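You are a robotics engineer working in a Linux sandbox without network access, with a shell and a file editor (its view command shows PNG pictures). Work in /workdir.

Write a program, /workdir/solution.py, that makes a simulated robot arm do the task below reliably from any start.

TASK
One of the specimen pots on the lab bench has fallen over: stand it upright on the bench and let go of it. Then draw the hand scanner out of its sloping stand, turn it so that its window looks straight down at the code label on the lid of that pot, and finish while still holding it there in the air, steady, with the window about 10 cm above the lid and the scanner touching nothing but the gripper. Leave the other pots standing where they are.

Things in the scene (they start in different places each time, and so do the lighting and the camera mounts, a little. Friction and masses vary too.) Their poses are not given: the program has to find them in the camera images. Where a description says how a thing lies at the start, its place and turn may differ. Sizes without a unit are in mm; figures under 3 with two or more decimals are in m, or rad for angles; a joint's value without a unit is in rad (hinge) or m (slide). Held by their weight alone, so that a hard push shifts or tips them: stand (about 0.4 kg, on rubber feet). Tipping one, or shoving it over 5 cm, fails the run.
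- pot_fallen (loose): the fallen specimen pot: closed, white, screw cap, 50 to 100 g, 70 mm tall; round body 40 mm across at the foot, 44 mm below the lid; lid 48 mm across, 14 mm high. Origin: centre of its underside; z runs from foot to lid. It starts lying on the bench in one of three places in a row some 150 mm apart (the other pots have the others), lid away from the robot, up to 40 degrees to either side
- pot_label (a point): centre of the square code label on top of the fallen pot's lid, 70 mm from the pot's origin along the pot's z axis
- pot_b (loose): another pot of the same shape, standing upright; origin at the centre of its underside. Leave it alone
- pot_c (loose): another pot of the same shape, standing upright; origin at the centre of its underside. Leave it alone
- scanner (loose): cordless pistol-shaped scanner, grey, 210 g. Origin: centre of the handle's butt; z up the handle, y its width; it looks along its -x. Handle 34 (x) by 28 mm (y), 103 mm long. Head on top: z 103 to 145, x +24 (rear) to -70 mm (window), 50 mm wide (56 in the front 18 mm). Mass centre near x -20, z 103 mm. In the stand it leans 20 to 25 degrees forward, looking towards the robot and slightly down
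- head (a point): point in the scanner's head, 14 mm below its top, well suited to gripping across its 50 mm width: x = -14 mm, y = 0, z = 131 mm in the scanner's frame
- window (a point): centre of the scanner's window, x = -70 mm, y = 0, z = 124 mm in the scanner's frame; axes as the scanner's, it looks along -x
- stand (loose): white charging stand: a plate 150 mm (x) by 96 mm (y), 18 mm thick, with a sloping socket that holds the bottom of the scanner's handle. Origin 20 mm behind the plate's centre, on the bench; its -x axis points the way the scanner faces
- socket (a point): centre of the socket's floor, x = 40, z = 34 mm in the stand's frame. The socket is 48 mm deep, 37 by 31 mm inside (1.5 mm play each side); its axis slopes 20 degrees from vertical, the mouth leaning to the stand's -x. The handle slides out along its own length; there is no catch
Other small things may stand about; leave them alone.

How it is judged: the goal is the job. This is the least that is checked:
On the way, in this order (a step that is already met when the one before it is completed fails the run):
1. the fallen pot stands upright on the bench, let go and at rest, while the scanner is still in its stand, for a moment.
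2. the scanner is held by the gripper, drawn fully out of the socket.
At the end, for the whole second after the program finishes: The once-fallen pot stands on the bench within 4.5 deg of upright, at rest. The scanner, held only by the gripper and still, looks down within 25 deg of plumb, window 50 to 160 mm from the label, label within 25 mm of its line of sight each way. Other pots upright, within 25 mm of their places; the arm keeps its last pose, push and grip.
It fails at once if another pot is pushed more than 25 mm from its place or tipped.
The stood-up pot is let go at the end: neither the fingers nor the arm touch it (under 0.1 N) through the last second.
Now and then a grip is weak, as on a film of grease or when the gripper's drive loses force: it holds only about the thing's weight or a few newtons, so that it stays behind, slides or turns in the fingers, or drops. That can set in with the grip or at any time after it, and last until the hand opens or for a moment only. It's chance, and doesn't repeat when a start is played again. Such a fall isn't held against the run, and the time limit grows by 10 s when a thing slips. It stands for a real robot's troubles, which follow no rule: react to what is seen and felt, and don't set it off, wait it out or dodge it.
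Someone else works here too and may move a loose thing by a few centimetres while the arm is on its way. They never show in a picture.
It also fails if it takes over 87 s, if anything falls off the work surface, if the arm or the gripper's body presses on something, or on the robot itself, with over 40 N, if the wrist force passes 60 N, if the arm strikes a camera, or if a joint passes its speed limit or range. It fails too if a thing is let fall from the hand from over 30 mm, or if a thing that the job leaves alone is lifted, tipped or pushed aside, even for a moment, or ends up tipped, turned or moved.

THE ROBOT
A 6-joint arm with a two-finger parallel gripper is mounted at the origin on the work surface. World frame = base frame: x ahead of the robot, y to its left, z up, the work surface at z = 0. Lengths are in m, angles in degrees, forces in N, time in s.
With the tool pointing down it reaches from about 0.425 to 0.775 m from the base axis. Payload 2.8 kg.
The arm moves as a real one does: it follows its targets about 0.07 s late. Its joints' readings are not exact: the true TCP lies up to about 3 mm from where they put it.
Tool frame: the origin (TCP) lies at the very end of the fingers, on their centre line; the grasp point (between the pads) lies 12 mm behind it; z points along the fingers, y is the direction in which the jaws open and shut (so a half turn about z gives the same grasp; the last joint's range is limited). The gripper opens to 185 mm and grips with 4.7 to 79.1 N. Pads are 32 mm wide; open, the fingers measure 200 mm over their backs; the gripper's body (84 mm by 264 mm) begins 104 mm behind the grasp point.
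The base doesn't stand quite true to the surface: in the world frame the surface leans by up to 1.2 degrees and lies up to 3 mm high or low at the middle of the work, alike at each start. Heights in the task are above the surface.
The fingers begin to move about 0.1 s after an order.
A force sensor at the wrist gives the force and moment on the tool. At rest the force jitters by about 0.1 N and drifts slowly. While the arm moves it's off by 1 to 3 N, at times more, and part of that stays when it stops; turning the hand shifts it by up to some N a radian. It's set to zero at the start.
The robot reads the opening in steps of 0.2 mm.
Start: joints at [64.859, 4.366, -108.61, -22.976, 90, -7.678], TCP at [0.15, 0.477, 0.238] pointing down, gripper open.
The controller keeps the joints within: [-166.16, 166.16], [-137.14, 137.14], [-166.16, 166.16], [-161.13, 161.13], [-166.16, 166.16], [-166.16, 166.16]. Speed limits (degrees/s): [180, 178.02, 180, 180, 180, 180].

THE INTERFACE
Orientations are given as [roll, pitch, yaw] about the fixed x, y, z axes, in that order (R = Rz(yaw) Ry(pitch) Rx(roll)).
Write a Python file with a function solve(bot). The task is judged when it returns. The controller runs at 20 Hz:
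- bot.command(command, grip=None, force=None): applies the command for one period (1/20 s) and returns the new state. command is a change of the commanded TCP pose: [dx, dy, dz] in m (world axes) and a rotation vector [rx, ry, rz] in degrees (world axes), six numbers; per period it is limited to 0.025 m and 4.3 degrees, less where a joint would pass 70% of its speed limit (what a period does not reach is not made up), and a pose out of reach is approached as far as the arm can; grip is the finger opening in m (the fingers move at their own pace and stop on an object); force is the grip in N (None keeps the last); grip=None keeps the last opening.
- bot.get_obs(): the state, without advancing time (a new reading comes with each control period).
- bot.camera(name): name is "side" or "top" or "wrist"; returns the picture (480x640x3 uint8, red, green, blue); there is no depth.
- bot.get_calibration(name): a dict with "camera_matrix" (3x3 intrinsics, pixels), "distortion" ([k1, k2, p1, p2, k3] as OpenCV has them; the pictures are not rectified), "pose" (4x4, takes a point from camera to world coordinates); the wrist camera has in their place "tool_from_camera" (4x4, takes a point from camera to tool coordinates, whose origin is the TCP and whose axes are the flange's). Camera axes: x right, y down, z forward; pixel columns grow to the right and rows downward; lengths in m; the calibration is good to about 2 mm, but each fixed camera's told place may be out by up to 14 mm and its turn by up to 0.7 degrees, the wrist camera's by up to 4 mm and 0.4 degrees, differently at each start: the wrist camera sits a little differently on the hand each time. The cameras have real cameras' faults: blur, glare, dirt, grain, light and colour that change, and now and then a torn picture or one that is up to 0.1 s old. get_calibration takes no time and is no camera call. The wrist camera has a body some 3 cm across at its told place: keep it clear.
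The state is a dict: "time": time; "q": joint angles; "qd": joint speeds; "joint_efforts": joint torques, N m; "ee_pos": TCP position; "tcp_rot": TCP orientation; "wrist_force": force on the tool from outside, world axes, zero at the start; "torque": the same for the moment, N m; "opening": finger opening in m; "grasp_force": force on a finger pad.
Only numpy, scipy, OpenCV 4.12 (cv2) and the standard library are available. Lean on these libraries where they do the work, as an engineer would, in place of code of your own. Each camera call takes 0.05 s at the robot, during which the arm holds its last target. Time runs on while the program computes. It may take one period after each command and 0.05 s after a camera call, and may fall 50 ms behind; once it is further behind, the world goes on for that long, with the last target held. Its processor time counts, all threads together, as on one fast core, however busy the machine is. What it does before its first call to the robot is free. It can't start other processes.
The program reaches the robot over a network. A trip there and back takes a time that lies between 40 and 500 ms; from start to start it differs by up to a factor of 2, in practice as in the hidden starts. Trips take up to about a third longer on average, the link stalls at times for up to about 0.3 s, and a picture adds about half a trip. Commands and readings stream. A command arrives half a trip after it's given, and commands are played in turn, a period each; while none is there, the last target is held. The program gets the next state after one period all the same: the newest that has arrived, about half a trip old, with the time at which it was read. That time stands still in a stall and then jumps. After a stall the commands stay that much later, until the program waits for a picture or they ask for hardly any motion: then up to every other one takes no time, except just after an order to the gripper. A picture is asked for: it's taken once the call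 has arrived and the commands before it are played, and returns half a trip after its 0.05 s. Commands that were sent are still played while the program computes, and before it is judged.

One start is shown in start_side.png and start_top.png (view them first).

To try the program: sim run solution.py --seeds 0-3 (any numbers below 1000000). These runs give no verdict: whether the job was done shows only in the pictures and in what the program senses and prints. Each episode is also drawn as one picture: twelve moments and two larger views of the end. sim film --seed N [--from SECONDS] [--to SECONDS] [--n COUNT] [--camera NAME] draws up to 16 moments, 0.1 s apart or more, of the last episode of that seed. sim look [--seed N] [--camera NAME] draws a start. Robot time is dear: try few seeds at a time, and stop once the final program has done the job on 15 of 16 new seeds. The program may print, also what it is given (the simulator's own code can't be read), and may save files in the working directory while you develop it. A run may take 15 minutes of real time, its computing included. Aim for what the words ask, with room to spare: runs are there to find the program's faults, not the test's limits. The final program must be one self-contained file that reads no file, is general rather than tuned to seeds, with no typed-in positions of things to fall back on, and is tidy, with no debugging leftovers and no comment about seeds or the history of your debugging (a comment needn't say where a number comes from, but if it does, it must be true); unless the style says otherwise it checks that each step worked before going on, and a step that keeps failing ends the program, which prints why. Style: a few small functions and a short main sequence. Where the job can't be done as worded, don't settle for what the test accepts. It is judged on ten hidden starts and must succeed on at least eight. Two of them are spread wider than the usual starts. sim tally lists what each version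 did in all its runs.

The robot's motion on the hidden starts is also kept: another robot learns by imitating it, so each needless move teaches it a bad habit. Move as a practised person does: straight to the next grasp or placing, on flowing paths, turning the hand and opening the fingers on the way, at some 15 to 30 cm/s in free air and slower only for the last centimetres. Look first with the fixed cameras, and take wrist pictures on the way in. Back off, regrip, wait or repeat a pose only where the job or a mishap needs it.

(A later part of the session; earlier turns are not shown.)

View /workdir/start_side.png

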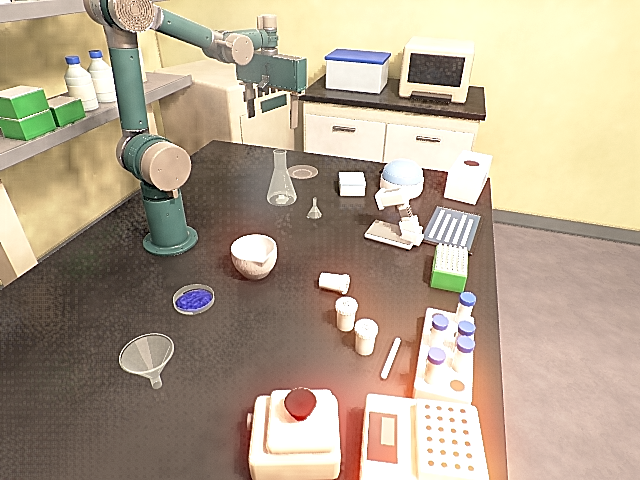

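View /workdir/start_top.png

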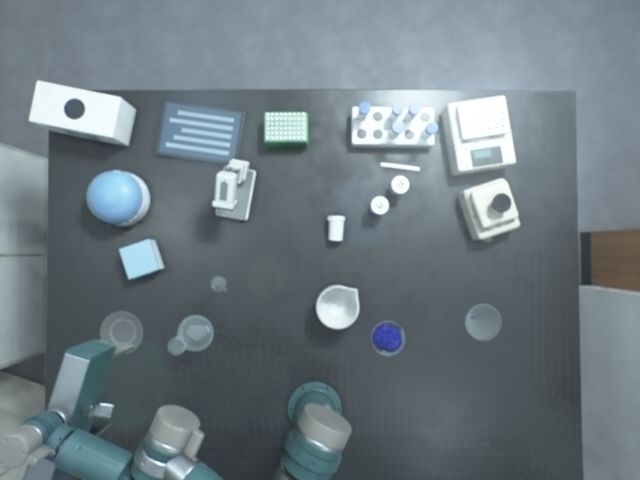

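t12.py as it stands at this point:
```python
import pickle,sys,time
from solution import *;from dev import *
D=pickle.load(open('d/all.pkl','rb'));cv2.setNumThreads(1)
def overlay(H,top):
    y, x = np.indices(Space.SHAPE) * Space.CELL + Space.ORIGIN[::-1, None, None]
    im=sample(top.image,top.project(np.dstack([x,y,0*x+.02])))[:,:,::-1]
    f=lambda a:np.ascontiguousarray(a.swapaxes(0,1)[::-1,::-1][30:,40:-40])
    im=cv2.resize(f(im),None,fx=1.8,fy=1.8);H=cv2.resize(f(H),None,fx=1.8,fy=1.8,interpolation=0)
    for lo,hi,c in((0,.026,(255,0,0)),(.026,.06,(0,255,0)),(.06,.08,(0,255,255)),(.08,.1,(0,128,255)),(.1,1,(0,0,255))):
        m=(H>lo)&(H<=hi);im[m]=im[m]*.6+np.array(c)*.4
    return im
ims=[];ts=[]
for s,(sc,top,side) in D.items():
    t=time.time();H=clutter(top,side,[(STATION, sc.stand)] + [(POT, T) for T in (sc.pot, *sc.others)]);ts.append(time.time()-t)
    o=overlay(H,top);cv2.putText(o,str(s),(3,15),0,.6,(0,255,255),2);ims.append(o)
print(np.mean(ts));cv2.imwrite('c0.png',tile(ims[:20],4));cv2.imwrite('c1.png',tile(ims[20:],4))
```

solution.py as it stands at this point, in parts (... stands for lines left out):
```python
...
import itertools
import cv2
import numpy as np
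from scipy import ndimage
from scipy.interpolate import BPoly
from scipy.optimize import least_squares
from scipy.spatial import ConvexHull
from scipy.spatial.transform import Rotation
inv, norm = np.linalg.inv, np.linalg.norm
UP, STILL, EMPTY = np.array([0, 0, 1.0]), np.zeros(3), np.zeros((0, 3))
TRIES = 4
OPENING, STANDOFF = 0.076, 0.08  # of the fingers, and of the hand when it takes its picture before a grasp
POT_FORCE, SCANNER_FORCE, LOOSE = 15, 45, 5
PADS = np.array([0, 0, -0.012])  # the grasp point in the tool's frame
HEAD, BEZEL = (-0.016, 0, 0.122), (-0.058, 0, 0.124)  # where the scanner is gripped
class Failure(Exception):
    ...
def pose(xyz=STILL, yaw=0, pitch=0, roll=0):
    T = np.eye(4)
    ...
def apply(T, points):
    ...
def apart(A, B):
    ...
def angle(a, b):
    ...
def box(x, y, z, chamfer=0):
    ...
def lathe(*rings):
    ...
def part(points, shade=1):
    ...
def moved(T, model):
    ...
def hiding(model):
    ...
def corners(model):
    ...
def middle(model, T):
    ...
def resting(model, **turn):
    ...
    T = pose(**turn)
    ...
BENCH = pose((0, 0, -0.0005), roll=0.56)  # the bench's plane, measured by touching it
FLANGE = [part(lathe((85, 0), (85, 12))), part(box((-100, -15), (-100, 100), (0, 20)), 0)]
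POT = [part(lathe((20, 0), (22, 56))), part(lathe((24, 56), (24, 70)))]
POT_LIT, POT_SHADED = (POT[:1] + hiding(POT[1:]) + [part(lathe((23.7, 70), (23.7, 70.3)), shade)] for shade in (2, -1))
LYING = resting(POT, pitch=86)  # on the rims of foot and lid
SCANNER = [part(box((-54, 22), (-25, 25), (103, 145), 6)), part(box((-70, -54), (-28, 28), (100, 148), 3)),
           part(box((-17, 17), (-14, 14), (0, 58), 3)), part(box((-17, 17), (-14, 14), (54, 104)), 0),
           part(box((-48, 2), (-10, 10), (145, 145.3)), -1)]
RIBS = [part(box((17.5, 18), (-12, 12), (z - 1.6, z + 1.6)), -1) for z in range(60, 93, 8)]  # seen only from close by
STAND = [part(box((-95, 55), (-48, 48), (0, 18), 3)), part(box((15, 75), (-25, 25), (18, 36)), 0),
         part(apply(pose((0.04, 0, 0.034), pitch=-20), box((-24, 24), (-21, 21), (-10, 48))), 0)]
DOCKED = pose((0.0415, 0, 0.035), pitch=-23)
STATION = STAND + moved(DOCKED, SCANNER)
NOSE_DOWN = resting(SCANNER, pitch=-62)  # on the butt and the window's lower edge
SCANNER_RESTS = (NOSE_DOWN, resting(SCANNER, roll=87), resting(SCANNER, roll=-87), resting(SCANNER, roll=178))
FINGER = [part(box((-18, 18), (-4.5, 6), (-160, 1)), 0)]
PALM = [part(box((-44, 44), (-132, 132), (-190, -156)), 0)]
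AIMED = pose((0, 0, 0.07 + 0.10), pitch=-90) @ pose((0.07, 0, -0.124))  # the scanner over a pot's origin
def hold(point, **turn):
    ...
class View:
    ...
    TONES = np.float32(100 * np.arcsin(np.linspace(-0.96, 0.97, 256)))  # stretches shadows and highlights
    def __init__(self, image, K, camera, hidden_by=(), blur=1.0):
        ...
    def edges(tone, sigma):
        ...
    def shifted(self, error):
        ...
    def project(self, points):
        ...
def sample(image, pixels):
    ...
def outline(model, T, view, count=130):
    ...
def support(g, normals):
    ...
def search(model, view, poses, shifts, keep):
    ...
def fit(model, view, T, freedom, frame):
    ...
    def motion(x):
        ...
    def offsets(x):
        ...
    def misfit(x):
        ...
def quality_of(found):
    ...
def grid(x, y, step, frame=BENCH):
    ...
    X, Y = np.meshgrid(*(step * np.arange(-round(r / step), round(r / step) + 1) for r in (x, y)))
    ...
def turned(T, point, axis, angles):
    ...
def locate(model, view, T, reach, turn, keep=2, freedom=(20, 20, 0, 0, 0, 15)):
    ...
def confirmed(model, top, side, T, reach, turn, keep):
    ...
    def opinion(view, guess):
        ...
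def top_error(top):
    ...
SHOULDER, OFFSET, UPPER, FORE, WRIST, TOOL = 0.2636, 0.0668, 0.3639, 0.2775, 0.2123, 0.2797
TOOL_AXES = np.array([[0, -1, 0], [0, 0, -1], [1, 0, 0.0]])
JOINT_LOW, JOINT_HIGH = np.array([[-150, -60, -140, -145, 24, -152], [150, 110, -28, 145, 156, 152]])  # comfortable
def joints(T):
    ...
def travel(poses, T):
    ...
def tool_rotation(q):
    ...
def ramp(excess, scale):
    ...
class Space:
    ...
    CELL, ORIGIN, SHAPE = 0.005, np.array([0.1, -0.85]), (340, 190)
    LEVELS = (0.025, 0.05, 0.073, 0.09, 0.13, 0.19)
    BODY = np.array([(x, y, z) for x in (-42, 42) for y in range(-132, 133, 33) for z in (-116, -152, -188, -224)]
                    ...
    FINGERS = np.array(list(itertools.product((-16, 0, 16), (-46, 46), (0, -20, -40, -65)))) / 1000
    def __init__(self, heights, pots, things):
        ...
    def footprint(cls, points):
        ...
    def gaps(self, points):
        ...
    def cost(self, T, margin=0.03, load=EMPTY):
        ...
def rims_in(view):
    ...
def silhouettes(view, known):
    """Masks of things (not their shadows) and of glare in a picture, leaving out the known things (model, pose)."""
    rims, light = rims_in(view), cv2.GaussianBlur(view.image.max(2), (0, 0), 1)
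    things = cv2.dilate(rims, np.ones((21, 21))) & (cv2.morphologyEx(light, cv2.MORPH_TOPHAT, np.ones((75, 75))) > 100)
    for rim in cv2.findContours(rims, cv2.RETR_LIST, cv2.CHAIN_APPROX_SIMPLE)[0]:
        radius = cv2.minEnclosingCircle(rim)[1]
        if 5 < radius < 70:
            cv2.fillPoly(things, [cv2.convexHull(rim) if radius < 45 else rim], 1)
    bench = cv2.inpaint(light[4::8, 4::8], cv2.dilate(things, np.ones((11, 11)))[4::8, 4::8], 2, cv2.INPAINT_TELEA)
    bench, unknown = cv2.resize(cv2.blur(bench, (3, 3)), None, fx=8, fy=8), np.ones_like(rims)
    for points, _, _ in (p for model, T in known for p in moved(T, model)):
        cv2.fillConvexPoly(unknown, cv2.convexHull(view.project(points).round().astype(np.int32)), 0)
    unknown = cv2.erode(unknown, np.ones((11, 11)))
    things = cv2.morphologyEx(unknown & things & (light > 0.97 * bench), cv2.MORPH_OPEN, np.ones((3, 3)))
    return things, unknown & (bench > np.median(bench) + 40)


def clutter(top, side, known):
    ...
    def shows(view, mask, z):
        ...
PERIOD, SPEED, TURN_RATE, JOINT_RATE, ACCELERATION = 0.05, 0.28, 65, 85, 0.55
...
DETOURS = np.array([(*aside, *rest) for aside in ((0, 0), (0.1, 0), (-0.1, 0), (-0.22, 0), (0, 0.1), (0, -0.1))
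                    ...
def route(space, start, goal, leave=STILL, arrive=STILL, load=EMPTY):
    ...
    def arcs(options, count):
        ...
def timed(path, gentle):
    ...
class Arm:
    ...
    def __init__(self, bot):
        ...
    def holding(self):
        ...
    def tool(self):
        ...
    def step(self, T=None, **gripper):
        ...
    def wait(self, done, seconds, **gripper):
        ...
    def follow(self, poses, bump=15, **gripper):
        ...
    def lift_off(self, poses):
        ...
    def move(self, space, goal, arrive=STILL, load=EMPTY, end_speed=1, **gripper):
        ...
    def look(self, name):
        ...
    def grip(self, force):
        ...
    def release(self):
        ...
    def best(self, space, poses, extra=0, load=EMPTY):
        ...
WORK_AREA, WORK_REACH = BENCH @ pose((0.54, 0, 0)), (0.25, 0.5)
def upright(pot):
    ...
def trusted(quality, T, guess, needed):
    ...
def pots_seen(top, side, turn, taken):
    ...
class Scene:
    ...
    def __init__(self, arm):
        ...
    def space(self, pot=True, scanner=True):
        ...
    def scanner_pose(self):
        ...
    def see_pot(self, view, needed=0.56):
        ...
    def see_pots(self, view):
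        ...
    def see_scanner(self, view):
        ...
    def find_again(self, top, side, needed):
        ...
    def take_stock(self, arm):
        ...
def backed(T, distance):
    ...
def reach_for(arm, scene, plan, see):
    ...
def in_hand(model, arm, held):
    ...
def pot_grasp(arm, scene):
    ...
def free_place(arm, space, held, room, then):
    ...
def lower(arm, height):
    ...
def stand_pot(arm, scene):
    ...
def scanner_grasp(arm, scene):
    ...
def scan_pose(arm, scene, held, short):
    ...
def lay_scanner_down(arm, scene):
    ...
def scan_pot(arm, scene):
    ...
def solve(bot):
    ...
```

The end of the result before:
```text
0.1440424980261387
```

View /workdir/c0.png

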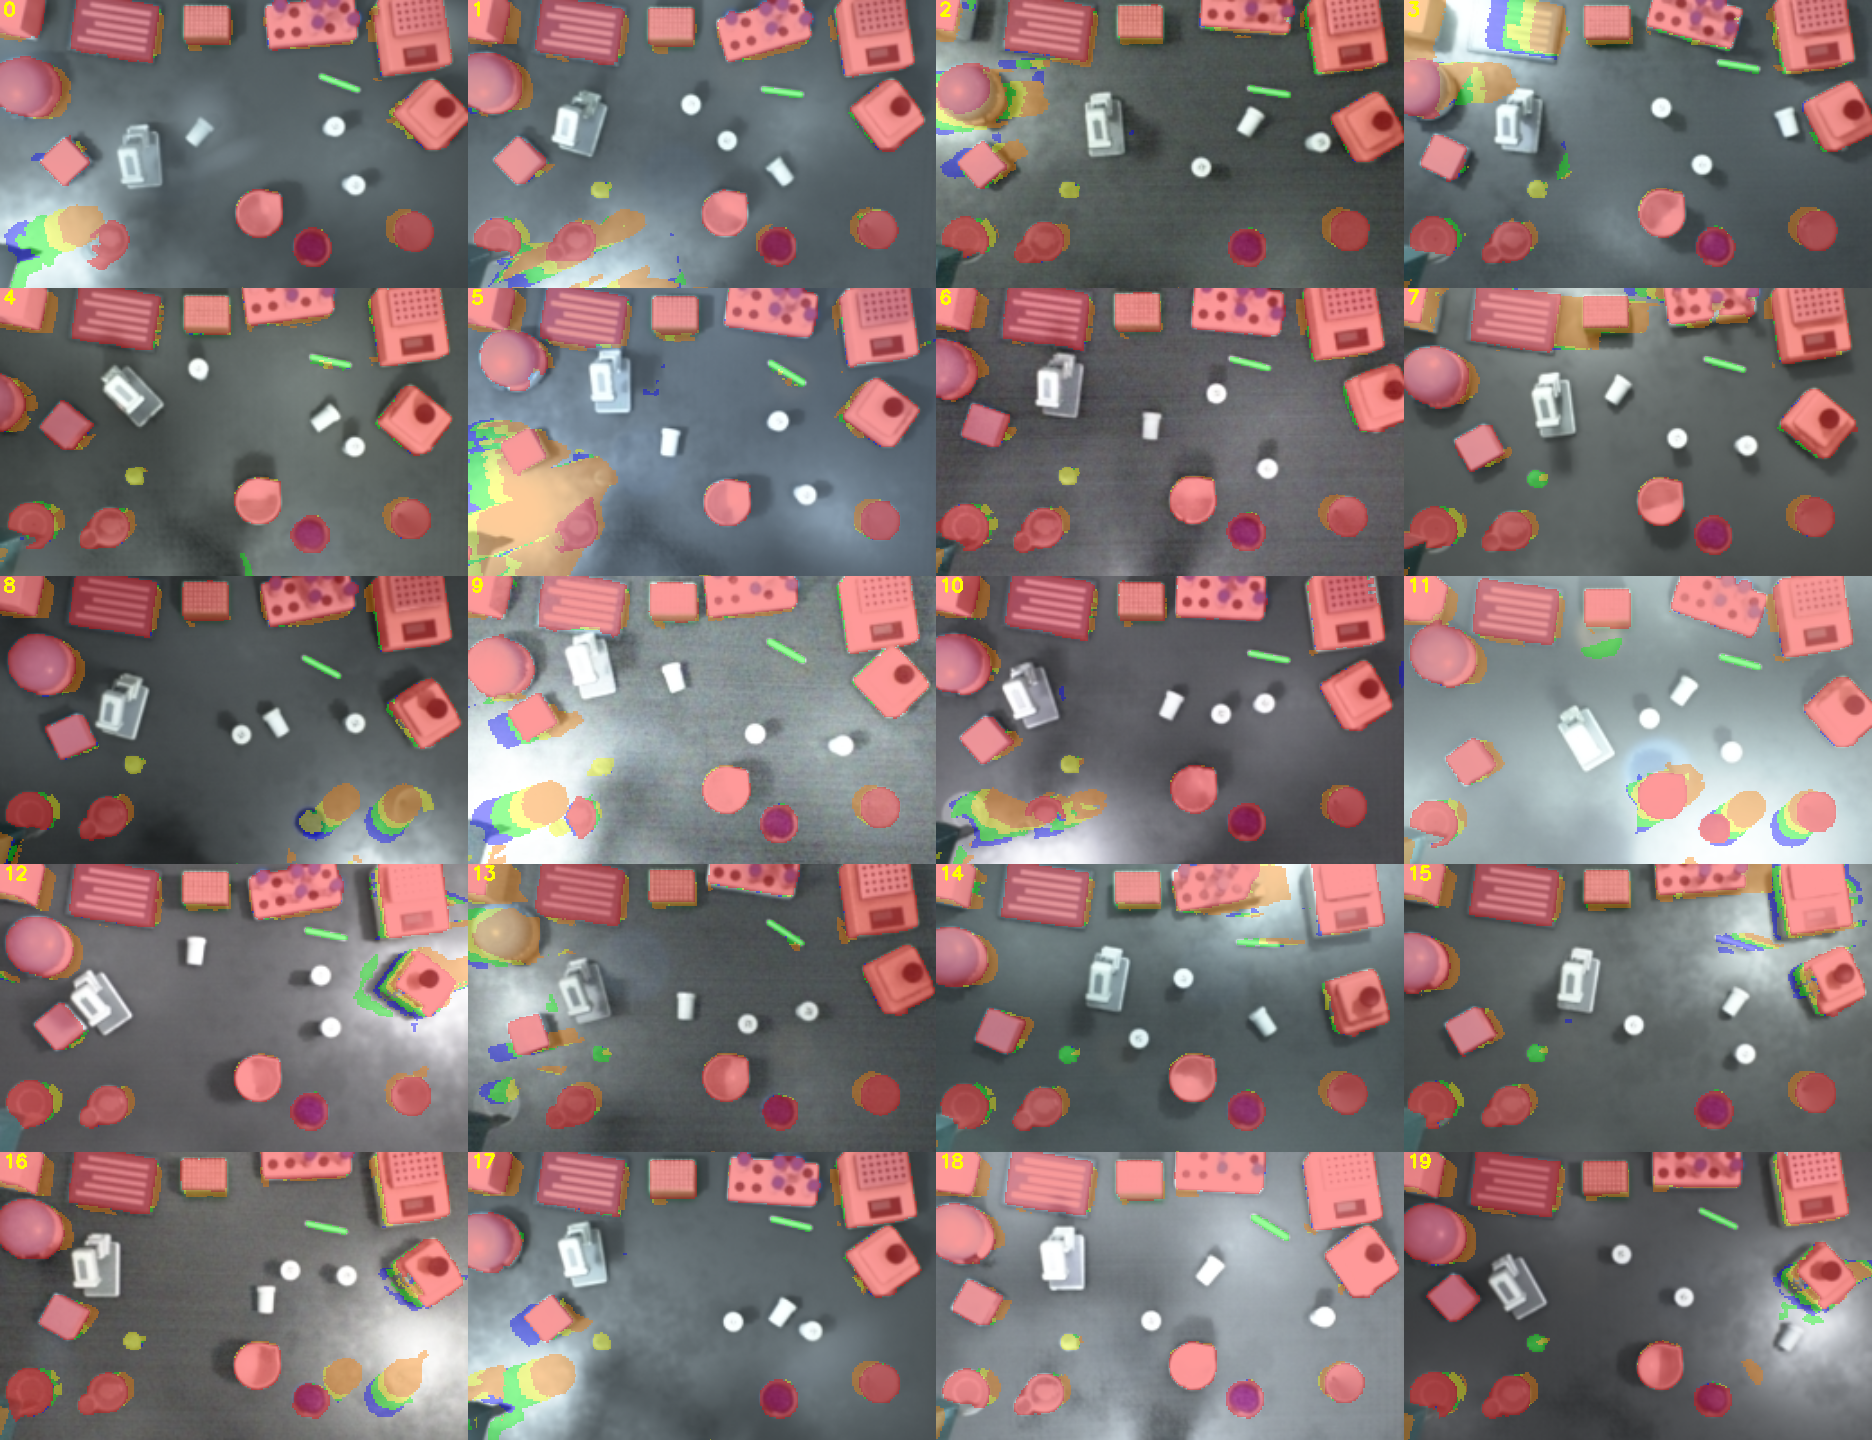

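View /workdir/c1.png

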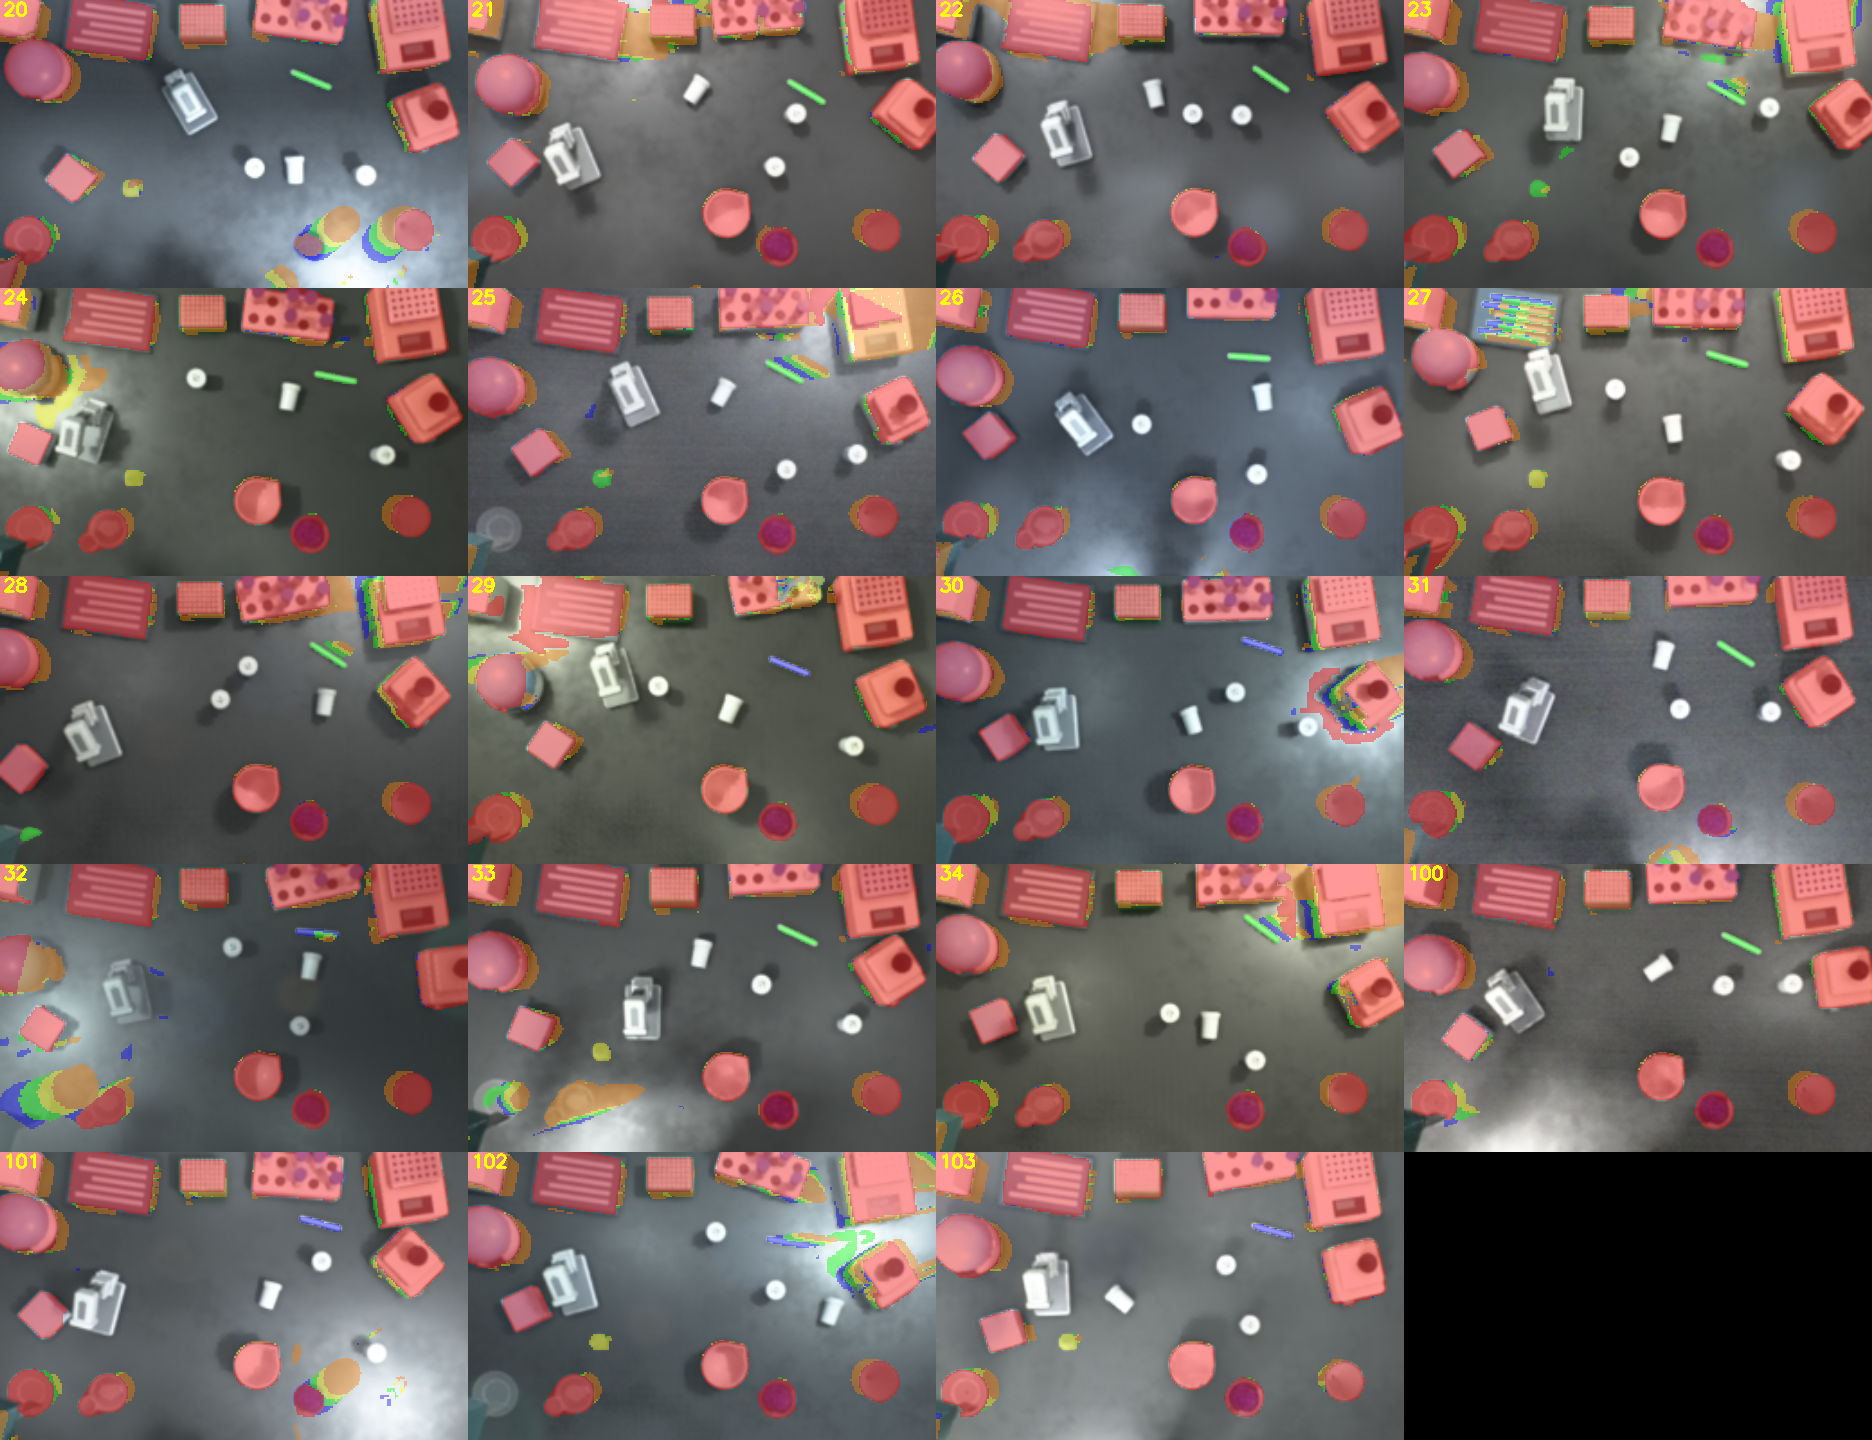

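```bash
cd /workdir && sed -i 's/cv2.dilate(rims, np.ones((21, 21)))/cv2.dilate(rims, np.ones((11, 11)))/' solution.py && python3 t12.py; cat off.py
```

View /workdir/c1.png

```text
0.12834643706297263
import solution as S,pickle,sys,os,copy,time,warnings
from solution import *
from multiprocessing import Pool
cv2.setNumThreads(1)
exec(open('t3.py').read().split('ims=[]')[0])
if not os.path.exists('d/scenes.pkl'):
    pickle.dump([Scene(Arm(Fake(pickle.load(open(f'd/L{s}.pkl','rb'))))).__dict__ for s in range(24)],open('d/scenes.pkl','wb'))
SC=pickle.load(open('d/scenes.pkl','rb'));O=pickle.load(open('d/L0.pkl','rb'))['obs']
g=lambda *a:np.array(np.meshgrid(*a)).reshape(len(a),-1).T/1000
B=g(np.linspace(-42,42,7),np.linspace(-132,132,23),np.linspace(-116,-225,10));B=B[(abs(B[:,0])>.04)|(abs(B[:,1])>.13)|(B[:,2]>-.117)]
Fg=g(np.linspace(-16,16,4),[-45.5,45.5],np.linspace(0,-116,12))
MODE=sys.argv[2] if len(sys.argv)>2 else ''
def run(k):
    rng=np.random.default_rng(k);sc=Scene.__new__(Scene);sc.__dict__=copy.deepcopy(SC[k%24]);sp=sc.space(pot=False,scanner=True)
    if k>=24:
        for _ in range(200):
            st=pose(np.r_[rng.uniform(-.05,.05,2),0])@sc.stand@pose(yaw=rng.uniform(-12,12))
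            c=middle(POT,sc.pot)[:2]+rng.uniform(-.07,.07,2);p=BENCH@pose(np.r_[c,0],rng.uniform(-55,45))@LYING
            s2=Space(sc.heights,sc.others,[(STATION,st)])
            if s2.gaps(apply(p,corners(POT))[None]*[1,1,0])[0][0]>.022 and norm(c)<.73 and norm(st[:2,3])<.76:sc.pot=p;sc.stand=st;break
    class A(Arm):
        def __init__(s):s.state=dict(O,grasp_force=99,opening=.05);s.target=s.home=s.tool();s.forces=[];s.camera_aside=0;s.grip_force=0;s.way_out=STILL;s.P=[];s.ph=0
        def tool(s):return s.target if hasattr(s,'target') else Arm.tool(s)
        def step(s,T=None,**k):
            if T is not None:s.target=T;s.P.append((T,s.ph,sc.pot))
            s.forces=[STILL]
        def look(s,n):
            class V:
                hidden_by=[]
                def shifted(s,e):return s
            return V()
        def grip(s,f):s.grip_force=f;s.ph+=1;s.way_out=STILL;info.append(round(angle(-UP,s.target[:3,2])));return True
        def release(s):s.grip_force=0;s.ph+=1;s.way_out=-.045*s.target[:3,2]
    arm=A();info=[];sc.see_pot=sc.see_pots=sc.see_scanner=lambda *a:True
    n=[0]
    def ih(m,a,h):
        if MODE and len(m)>4 and not n[0]:n[0]=1;h=h@pose((0,0,-.012))@pose(pitch=float(MODE))@pose((0,0,.012))
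        return a.look(0),h
    S.in_hand=ih;t=time.time()
    try:ok=stand_pot(arm,sc) and scan_pot(arm,sc)
    except Failure as e:ok=str(e)
    arm.P=arm.P or [(arm.target,0,sc.pot)]*2
    P=np.array([p[0] for p in arm.P]);ph=np.array([p[1] for p in arm.P]);q,bey,w=joints(P);res=[]
    for i in range(4):
        T=P[ph==i]
        if not len(T):continue
        pts=np.vstack([B,Fg])@T[:,:3,:3].transpose(0,2,1)+T[:,None,:3,3];pot=[p[2] for p in arm.P if p[1]==i][0]
        s2=Space(sc.heights*0,sc.others+([pot] if i==3 else []),[(STAND,sc.stand)]+([(SCANNER,sc.stand@DOCKED)] if i<2 else []))
        e=min(s2.gaps(pts)[0].min(),s2.gaps(w[ph==i])[0].min()-.055)
        if i==2:e=min(e,Space(sc.heights*0,[],[(SCANNER,sc.stand@DOCKED)]).gaps(pts[:,:len(B)])[0].min(),Space(sc.heights*0,[pot],[]).gaps(pts)[0].min()+.005)
        s3=Space(sc.heights,[],[]);r=min(s3.gaps(pts)[0].min(),s3.gaps(w[ph==i])[0].min()-.055)
        L=norm(np.diff(T[:,:3,3],axis=0),axis=1).sum();res.append((e*1e3,r*1e3,(L-norm(T[0,:3,3]-T[-1,:3,3]))*1e3))
    res=np.array(res).round().astype(int)
    return k,ok,info,res,q.min(0).round(),q.max(0).round(),abs(np.diff(q,axis=0)).max()*20,len(P)/20,time.time()-t
if __name__=='__main__':
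    R=Pool(4).map(run,range(int(sys.argv[1])))
    for k,ok,info,res,a,b,v,T,t in R:
        if (ok is not True and not(MODE and ok is False)) or res[:,0].min()<12 or res[:,1].min()<0 or v>110 or max(abs(a[2:]).max(),abs(b[2:]).max())>160:print(k,ok,info,'exact',res[:,0],'rough',res[:,1],a,b,round(v),T)
    from collections import Counter
    print(Counter(str(r[1]) for r in R),Counter(r[2][0] for r in R if r[2]),'time',np.mean([r[7] for r in R]),'cpu',np.mean([r[8] for r in R]));x=np.array([r[3][:,2] for r in R if len(r[3])==4]);print('extra path',np.percentile(x,[50,90,100],axis=0))
```

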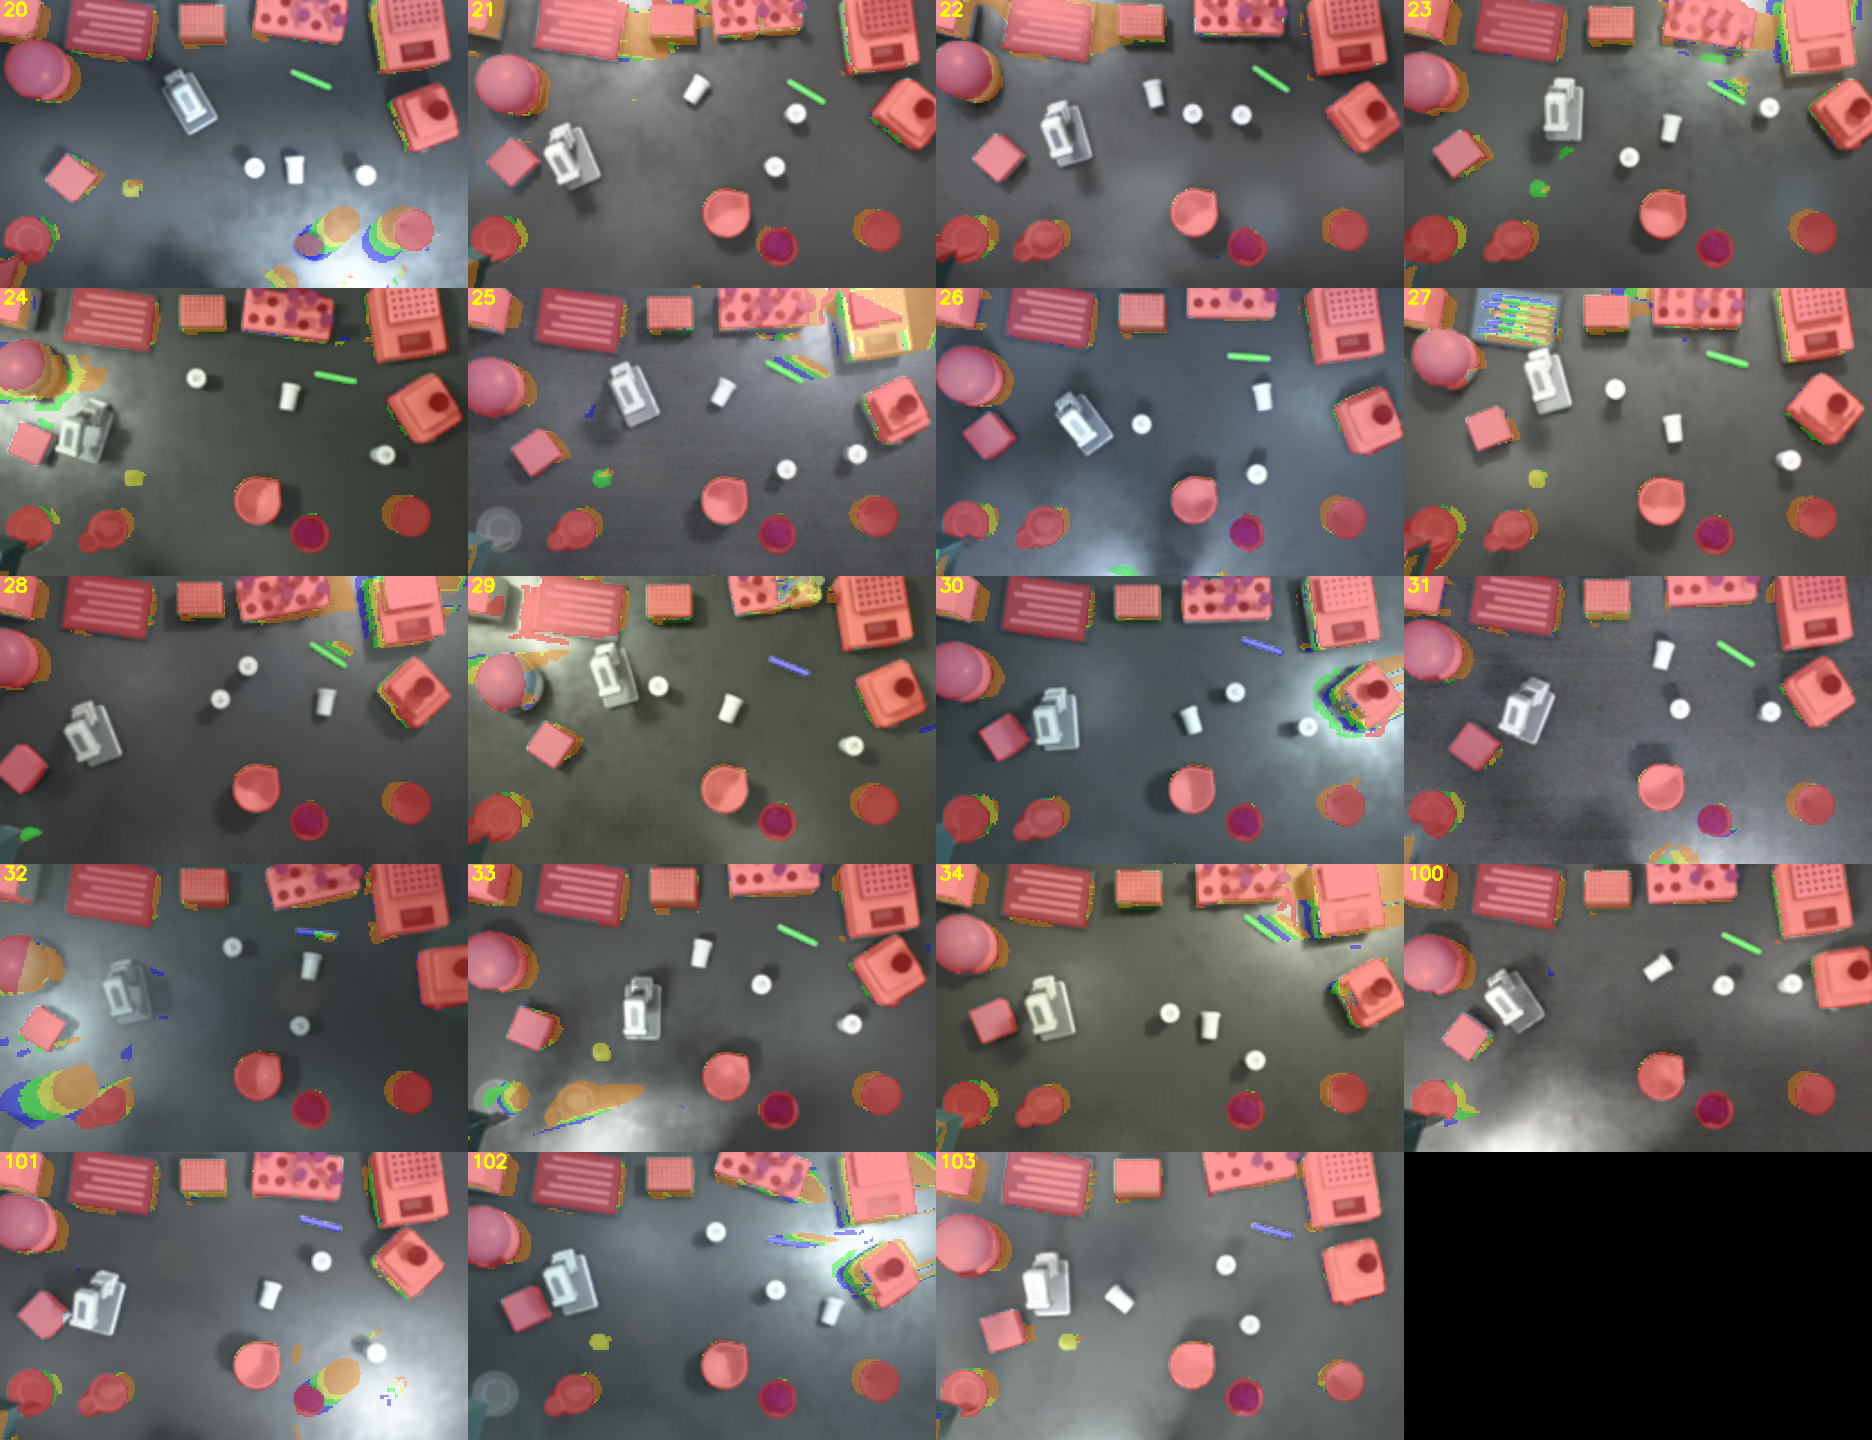

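```bash
cd /workdir && export OMP_NUM_THREADS=1 OPENBLAS_NUM_THREADS=1; python3 - <<'E'
import pickle
from solution import *
D=pickle.load(open('d/all.pkl','rb'));L=[]
for s,(sc,top,side) in D.items():
    sc.heights=clutter(top,side,[(STATION, sc.stand)] + [(POT, T) for T in (sc.pot, *sc.others)]);L.append(sc.__dict__)
pickle.dump(L,open('d/scenes.pkl','wb'))
E
sed -i 's/SC\[k%24\]/SC[k%39]/; s/if k>=24/if k>=39/' off.py; python3 off.py 117
```

```text
12 True [17, 22] exact [40 51 26 44] rough [-6 -6 34 34] [ -27.    3. -113.  -66.   47. -129.] [ 65.  57. -36.  26. 157.  70.] 80 17.0
31 True [17, 17] exact [58 29  0 43] rough [22 22 24 76] [ -20.   -0. -116.  -59.   41. -134.] [ 65.  56. -43.  21. 155.  76.] 81 17.05
37 True [9, 17] exact [58 24 26 45] rough [-2 -1 15 43] [ -44.  -25. -136.  -46.   23.  -32.] [ 65.  50. -37.  35.  94. 153.] 85 18.6
38 True [13, 22] exact [28 22 -2 44] rough [41 38 38 60] [ -19.    1. -117.  -50.   45. -151.] [ 65.  49. -36.  44. 151.  95.] 80 15.9
39 True [25, 17] exact [-7 -7 26 44] rough [97 41 47 93] [ -23.   -4. -125.  -79.   42. -130.] [ 65.  43. -55.  21. 146.  70.] 85 15.9
40 True [41, 17] exact [39 39 26 44] rough [-16 -16  30  93] [ -55.   -2. -125.  -47.   40. -134.] [ 65.  47. -34.  24. 127.  94.] 76 16.95
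42 True [9, 17] exact [100  17  12  43] rough [ 3  2 -8 49] [ -44.  -22. -134.  -66.   20.  -18.] [ 65.  65. -32.  44.  99. 147.] 71 19.9
44 True [9, 22] exact [18 18  6 43] rough [ 67 -16 -16  82] [  -4.   -2. -128.  -55.   17.  -32.] [ 65.  53. -16.  50.  96. 140.] 84 17.75
48 True [13, 12] exact [35 36  8 45] rough [12 12 44 80] [ -22.    3. -113.  -48.   35. -142.] [ 65.  54. -24.  25. 157.  89.] 84 16.6
50 True [13, 17] exact [35 11  7 42] rough [ 12   2  -5 128] [ -35.   -6. -134.  -47.   84. -147.] [ 65.  55. -49.  42. 155.  -8.] 76 17.1
81 True [33, 17] exact [81 81 26 45] rough [-3 -3 22 82] [ -68.  -11. -125.  -79.   41. -103.] [ 65.  54. -48.  14. 143.  74.] 85 18.1
82 True [17, 7] exact [102  24   6  45] rough [20 20 35 48] [ -24.  -10. -128.  -82.   25.  -62.] [ 65.  55. -36.  23.  90. 128.] 74 18.85
85 True [25, 22] exact [ 5  5 26 43] rough [ 15  15  39 100] [ -27.   -1. -119.  -69.   47. -121.] [ 65.  61. -26.  28. 149.  70.] 85 16.3
99 True [17, 22] exact [38 21 11 43] rough [15 15 35 50] [ -30.    1. -118.  -73.   47. -135.] [ 65.  52. -56.  26. 155.  67.] 84 16.9
103 True [21, 22] exact [33 79 26 43] rough [ -7  -6  17 107] [ -33.   -3. -111.  -79.   50. -118.] [ 65.  55. -47.  21. 155.  57.] 85 16.95
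110 True [13, 17] exact [86  6  6 43] rough [ 23  24  28 103] [ -50.   -9. -127.  -73.   41. -153.] [ 65.  56. -29.  49. 150.  73.] 80 17.45
111 True [9, 17] exact [35 10  6 43] rough [ -6  -6   6 111] [ -23.   -3. -140.  -74.   90. -151.] [ 65.  57. -39.  52. 159.  38.] 83 17.75
Counter({'True': 117}) Counter({33: 23, 37: 20, 17: 18, 41: 13, 29: 12, 21: 11, 25: 10, 13: 6, 9: 4}) time 17.006410256410255 cpu 1.2626326797354934
extra path [[116.   91.  247.  128. ]
 [137.4 202.4 294.6 191.2]
 [165.  342.  462.  245. ]]
```

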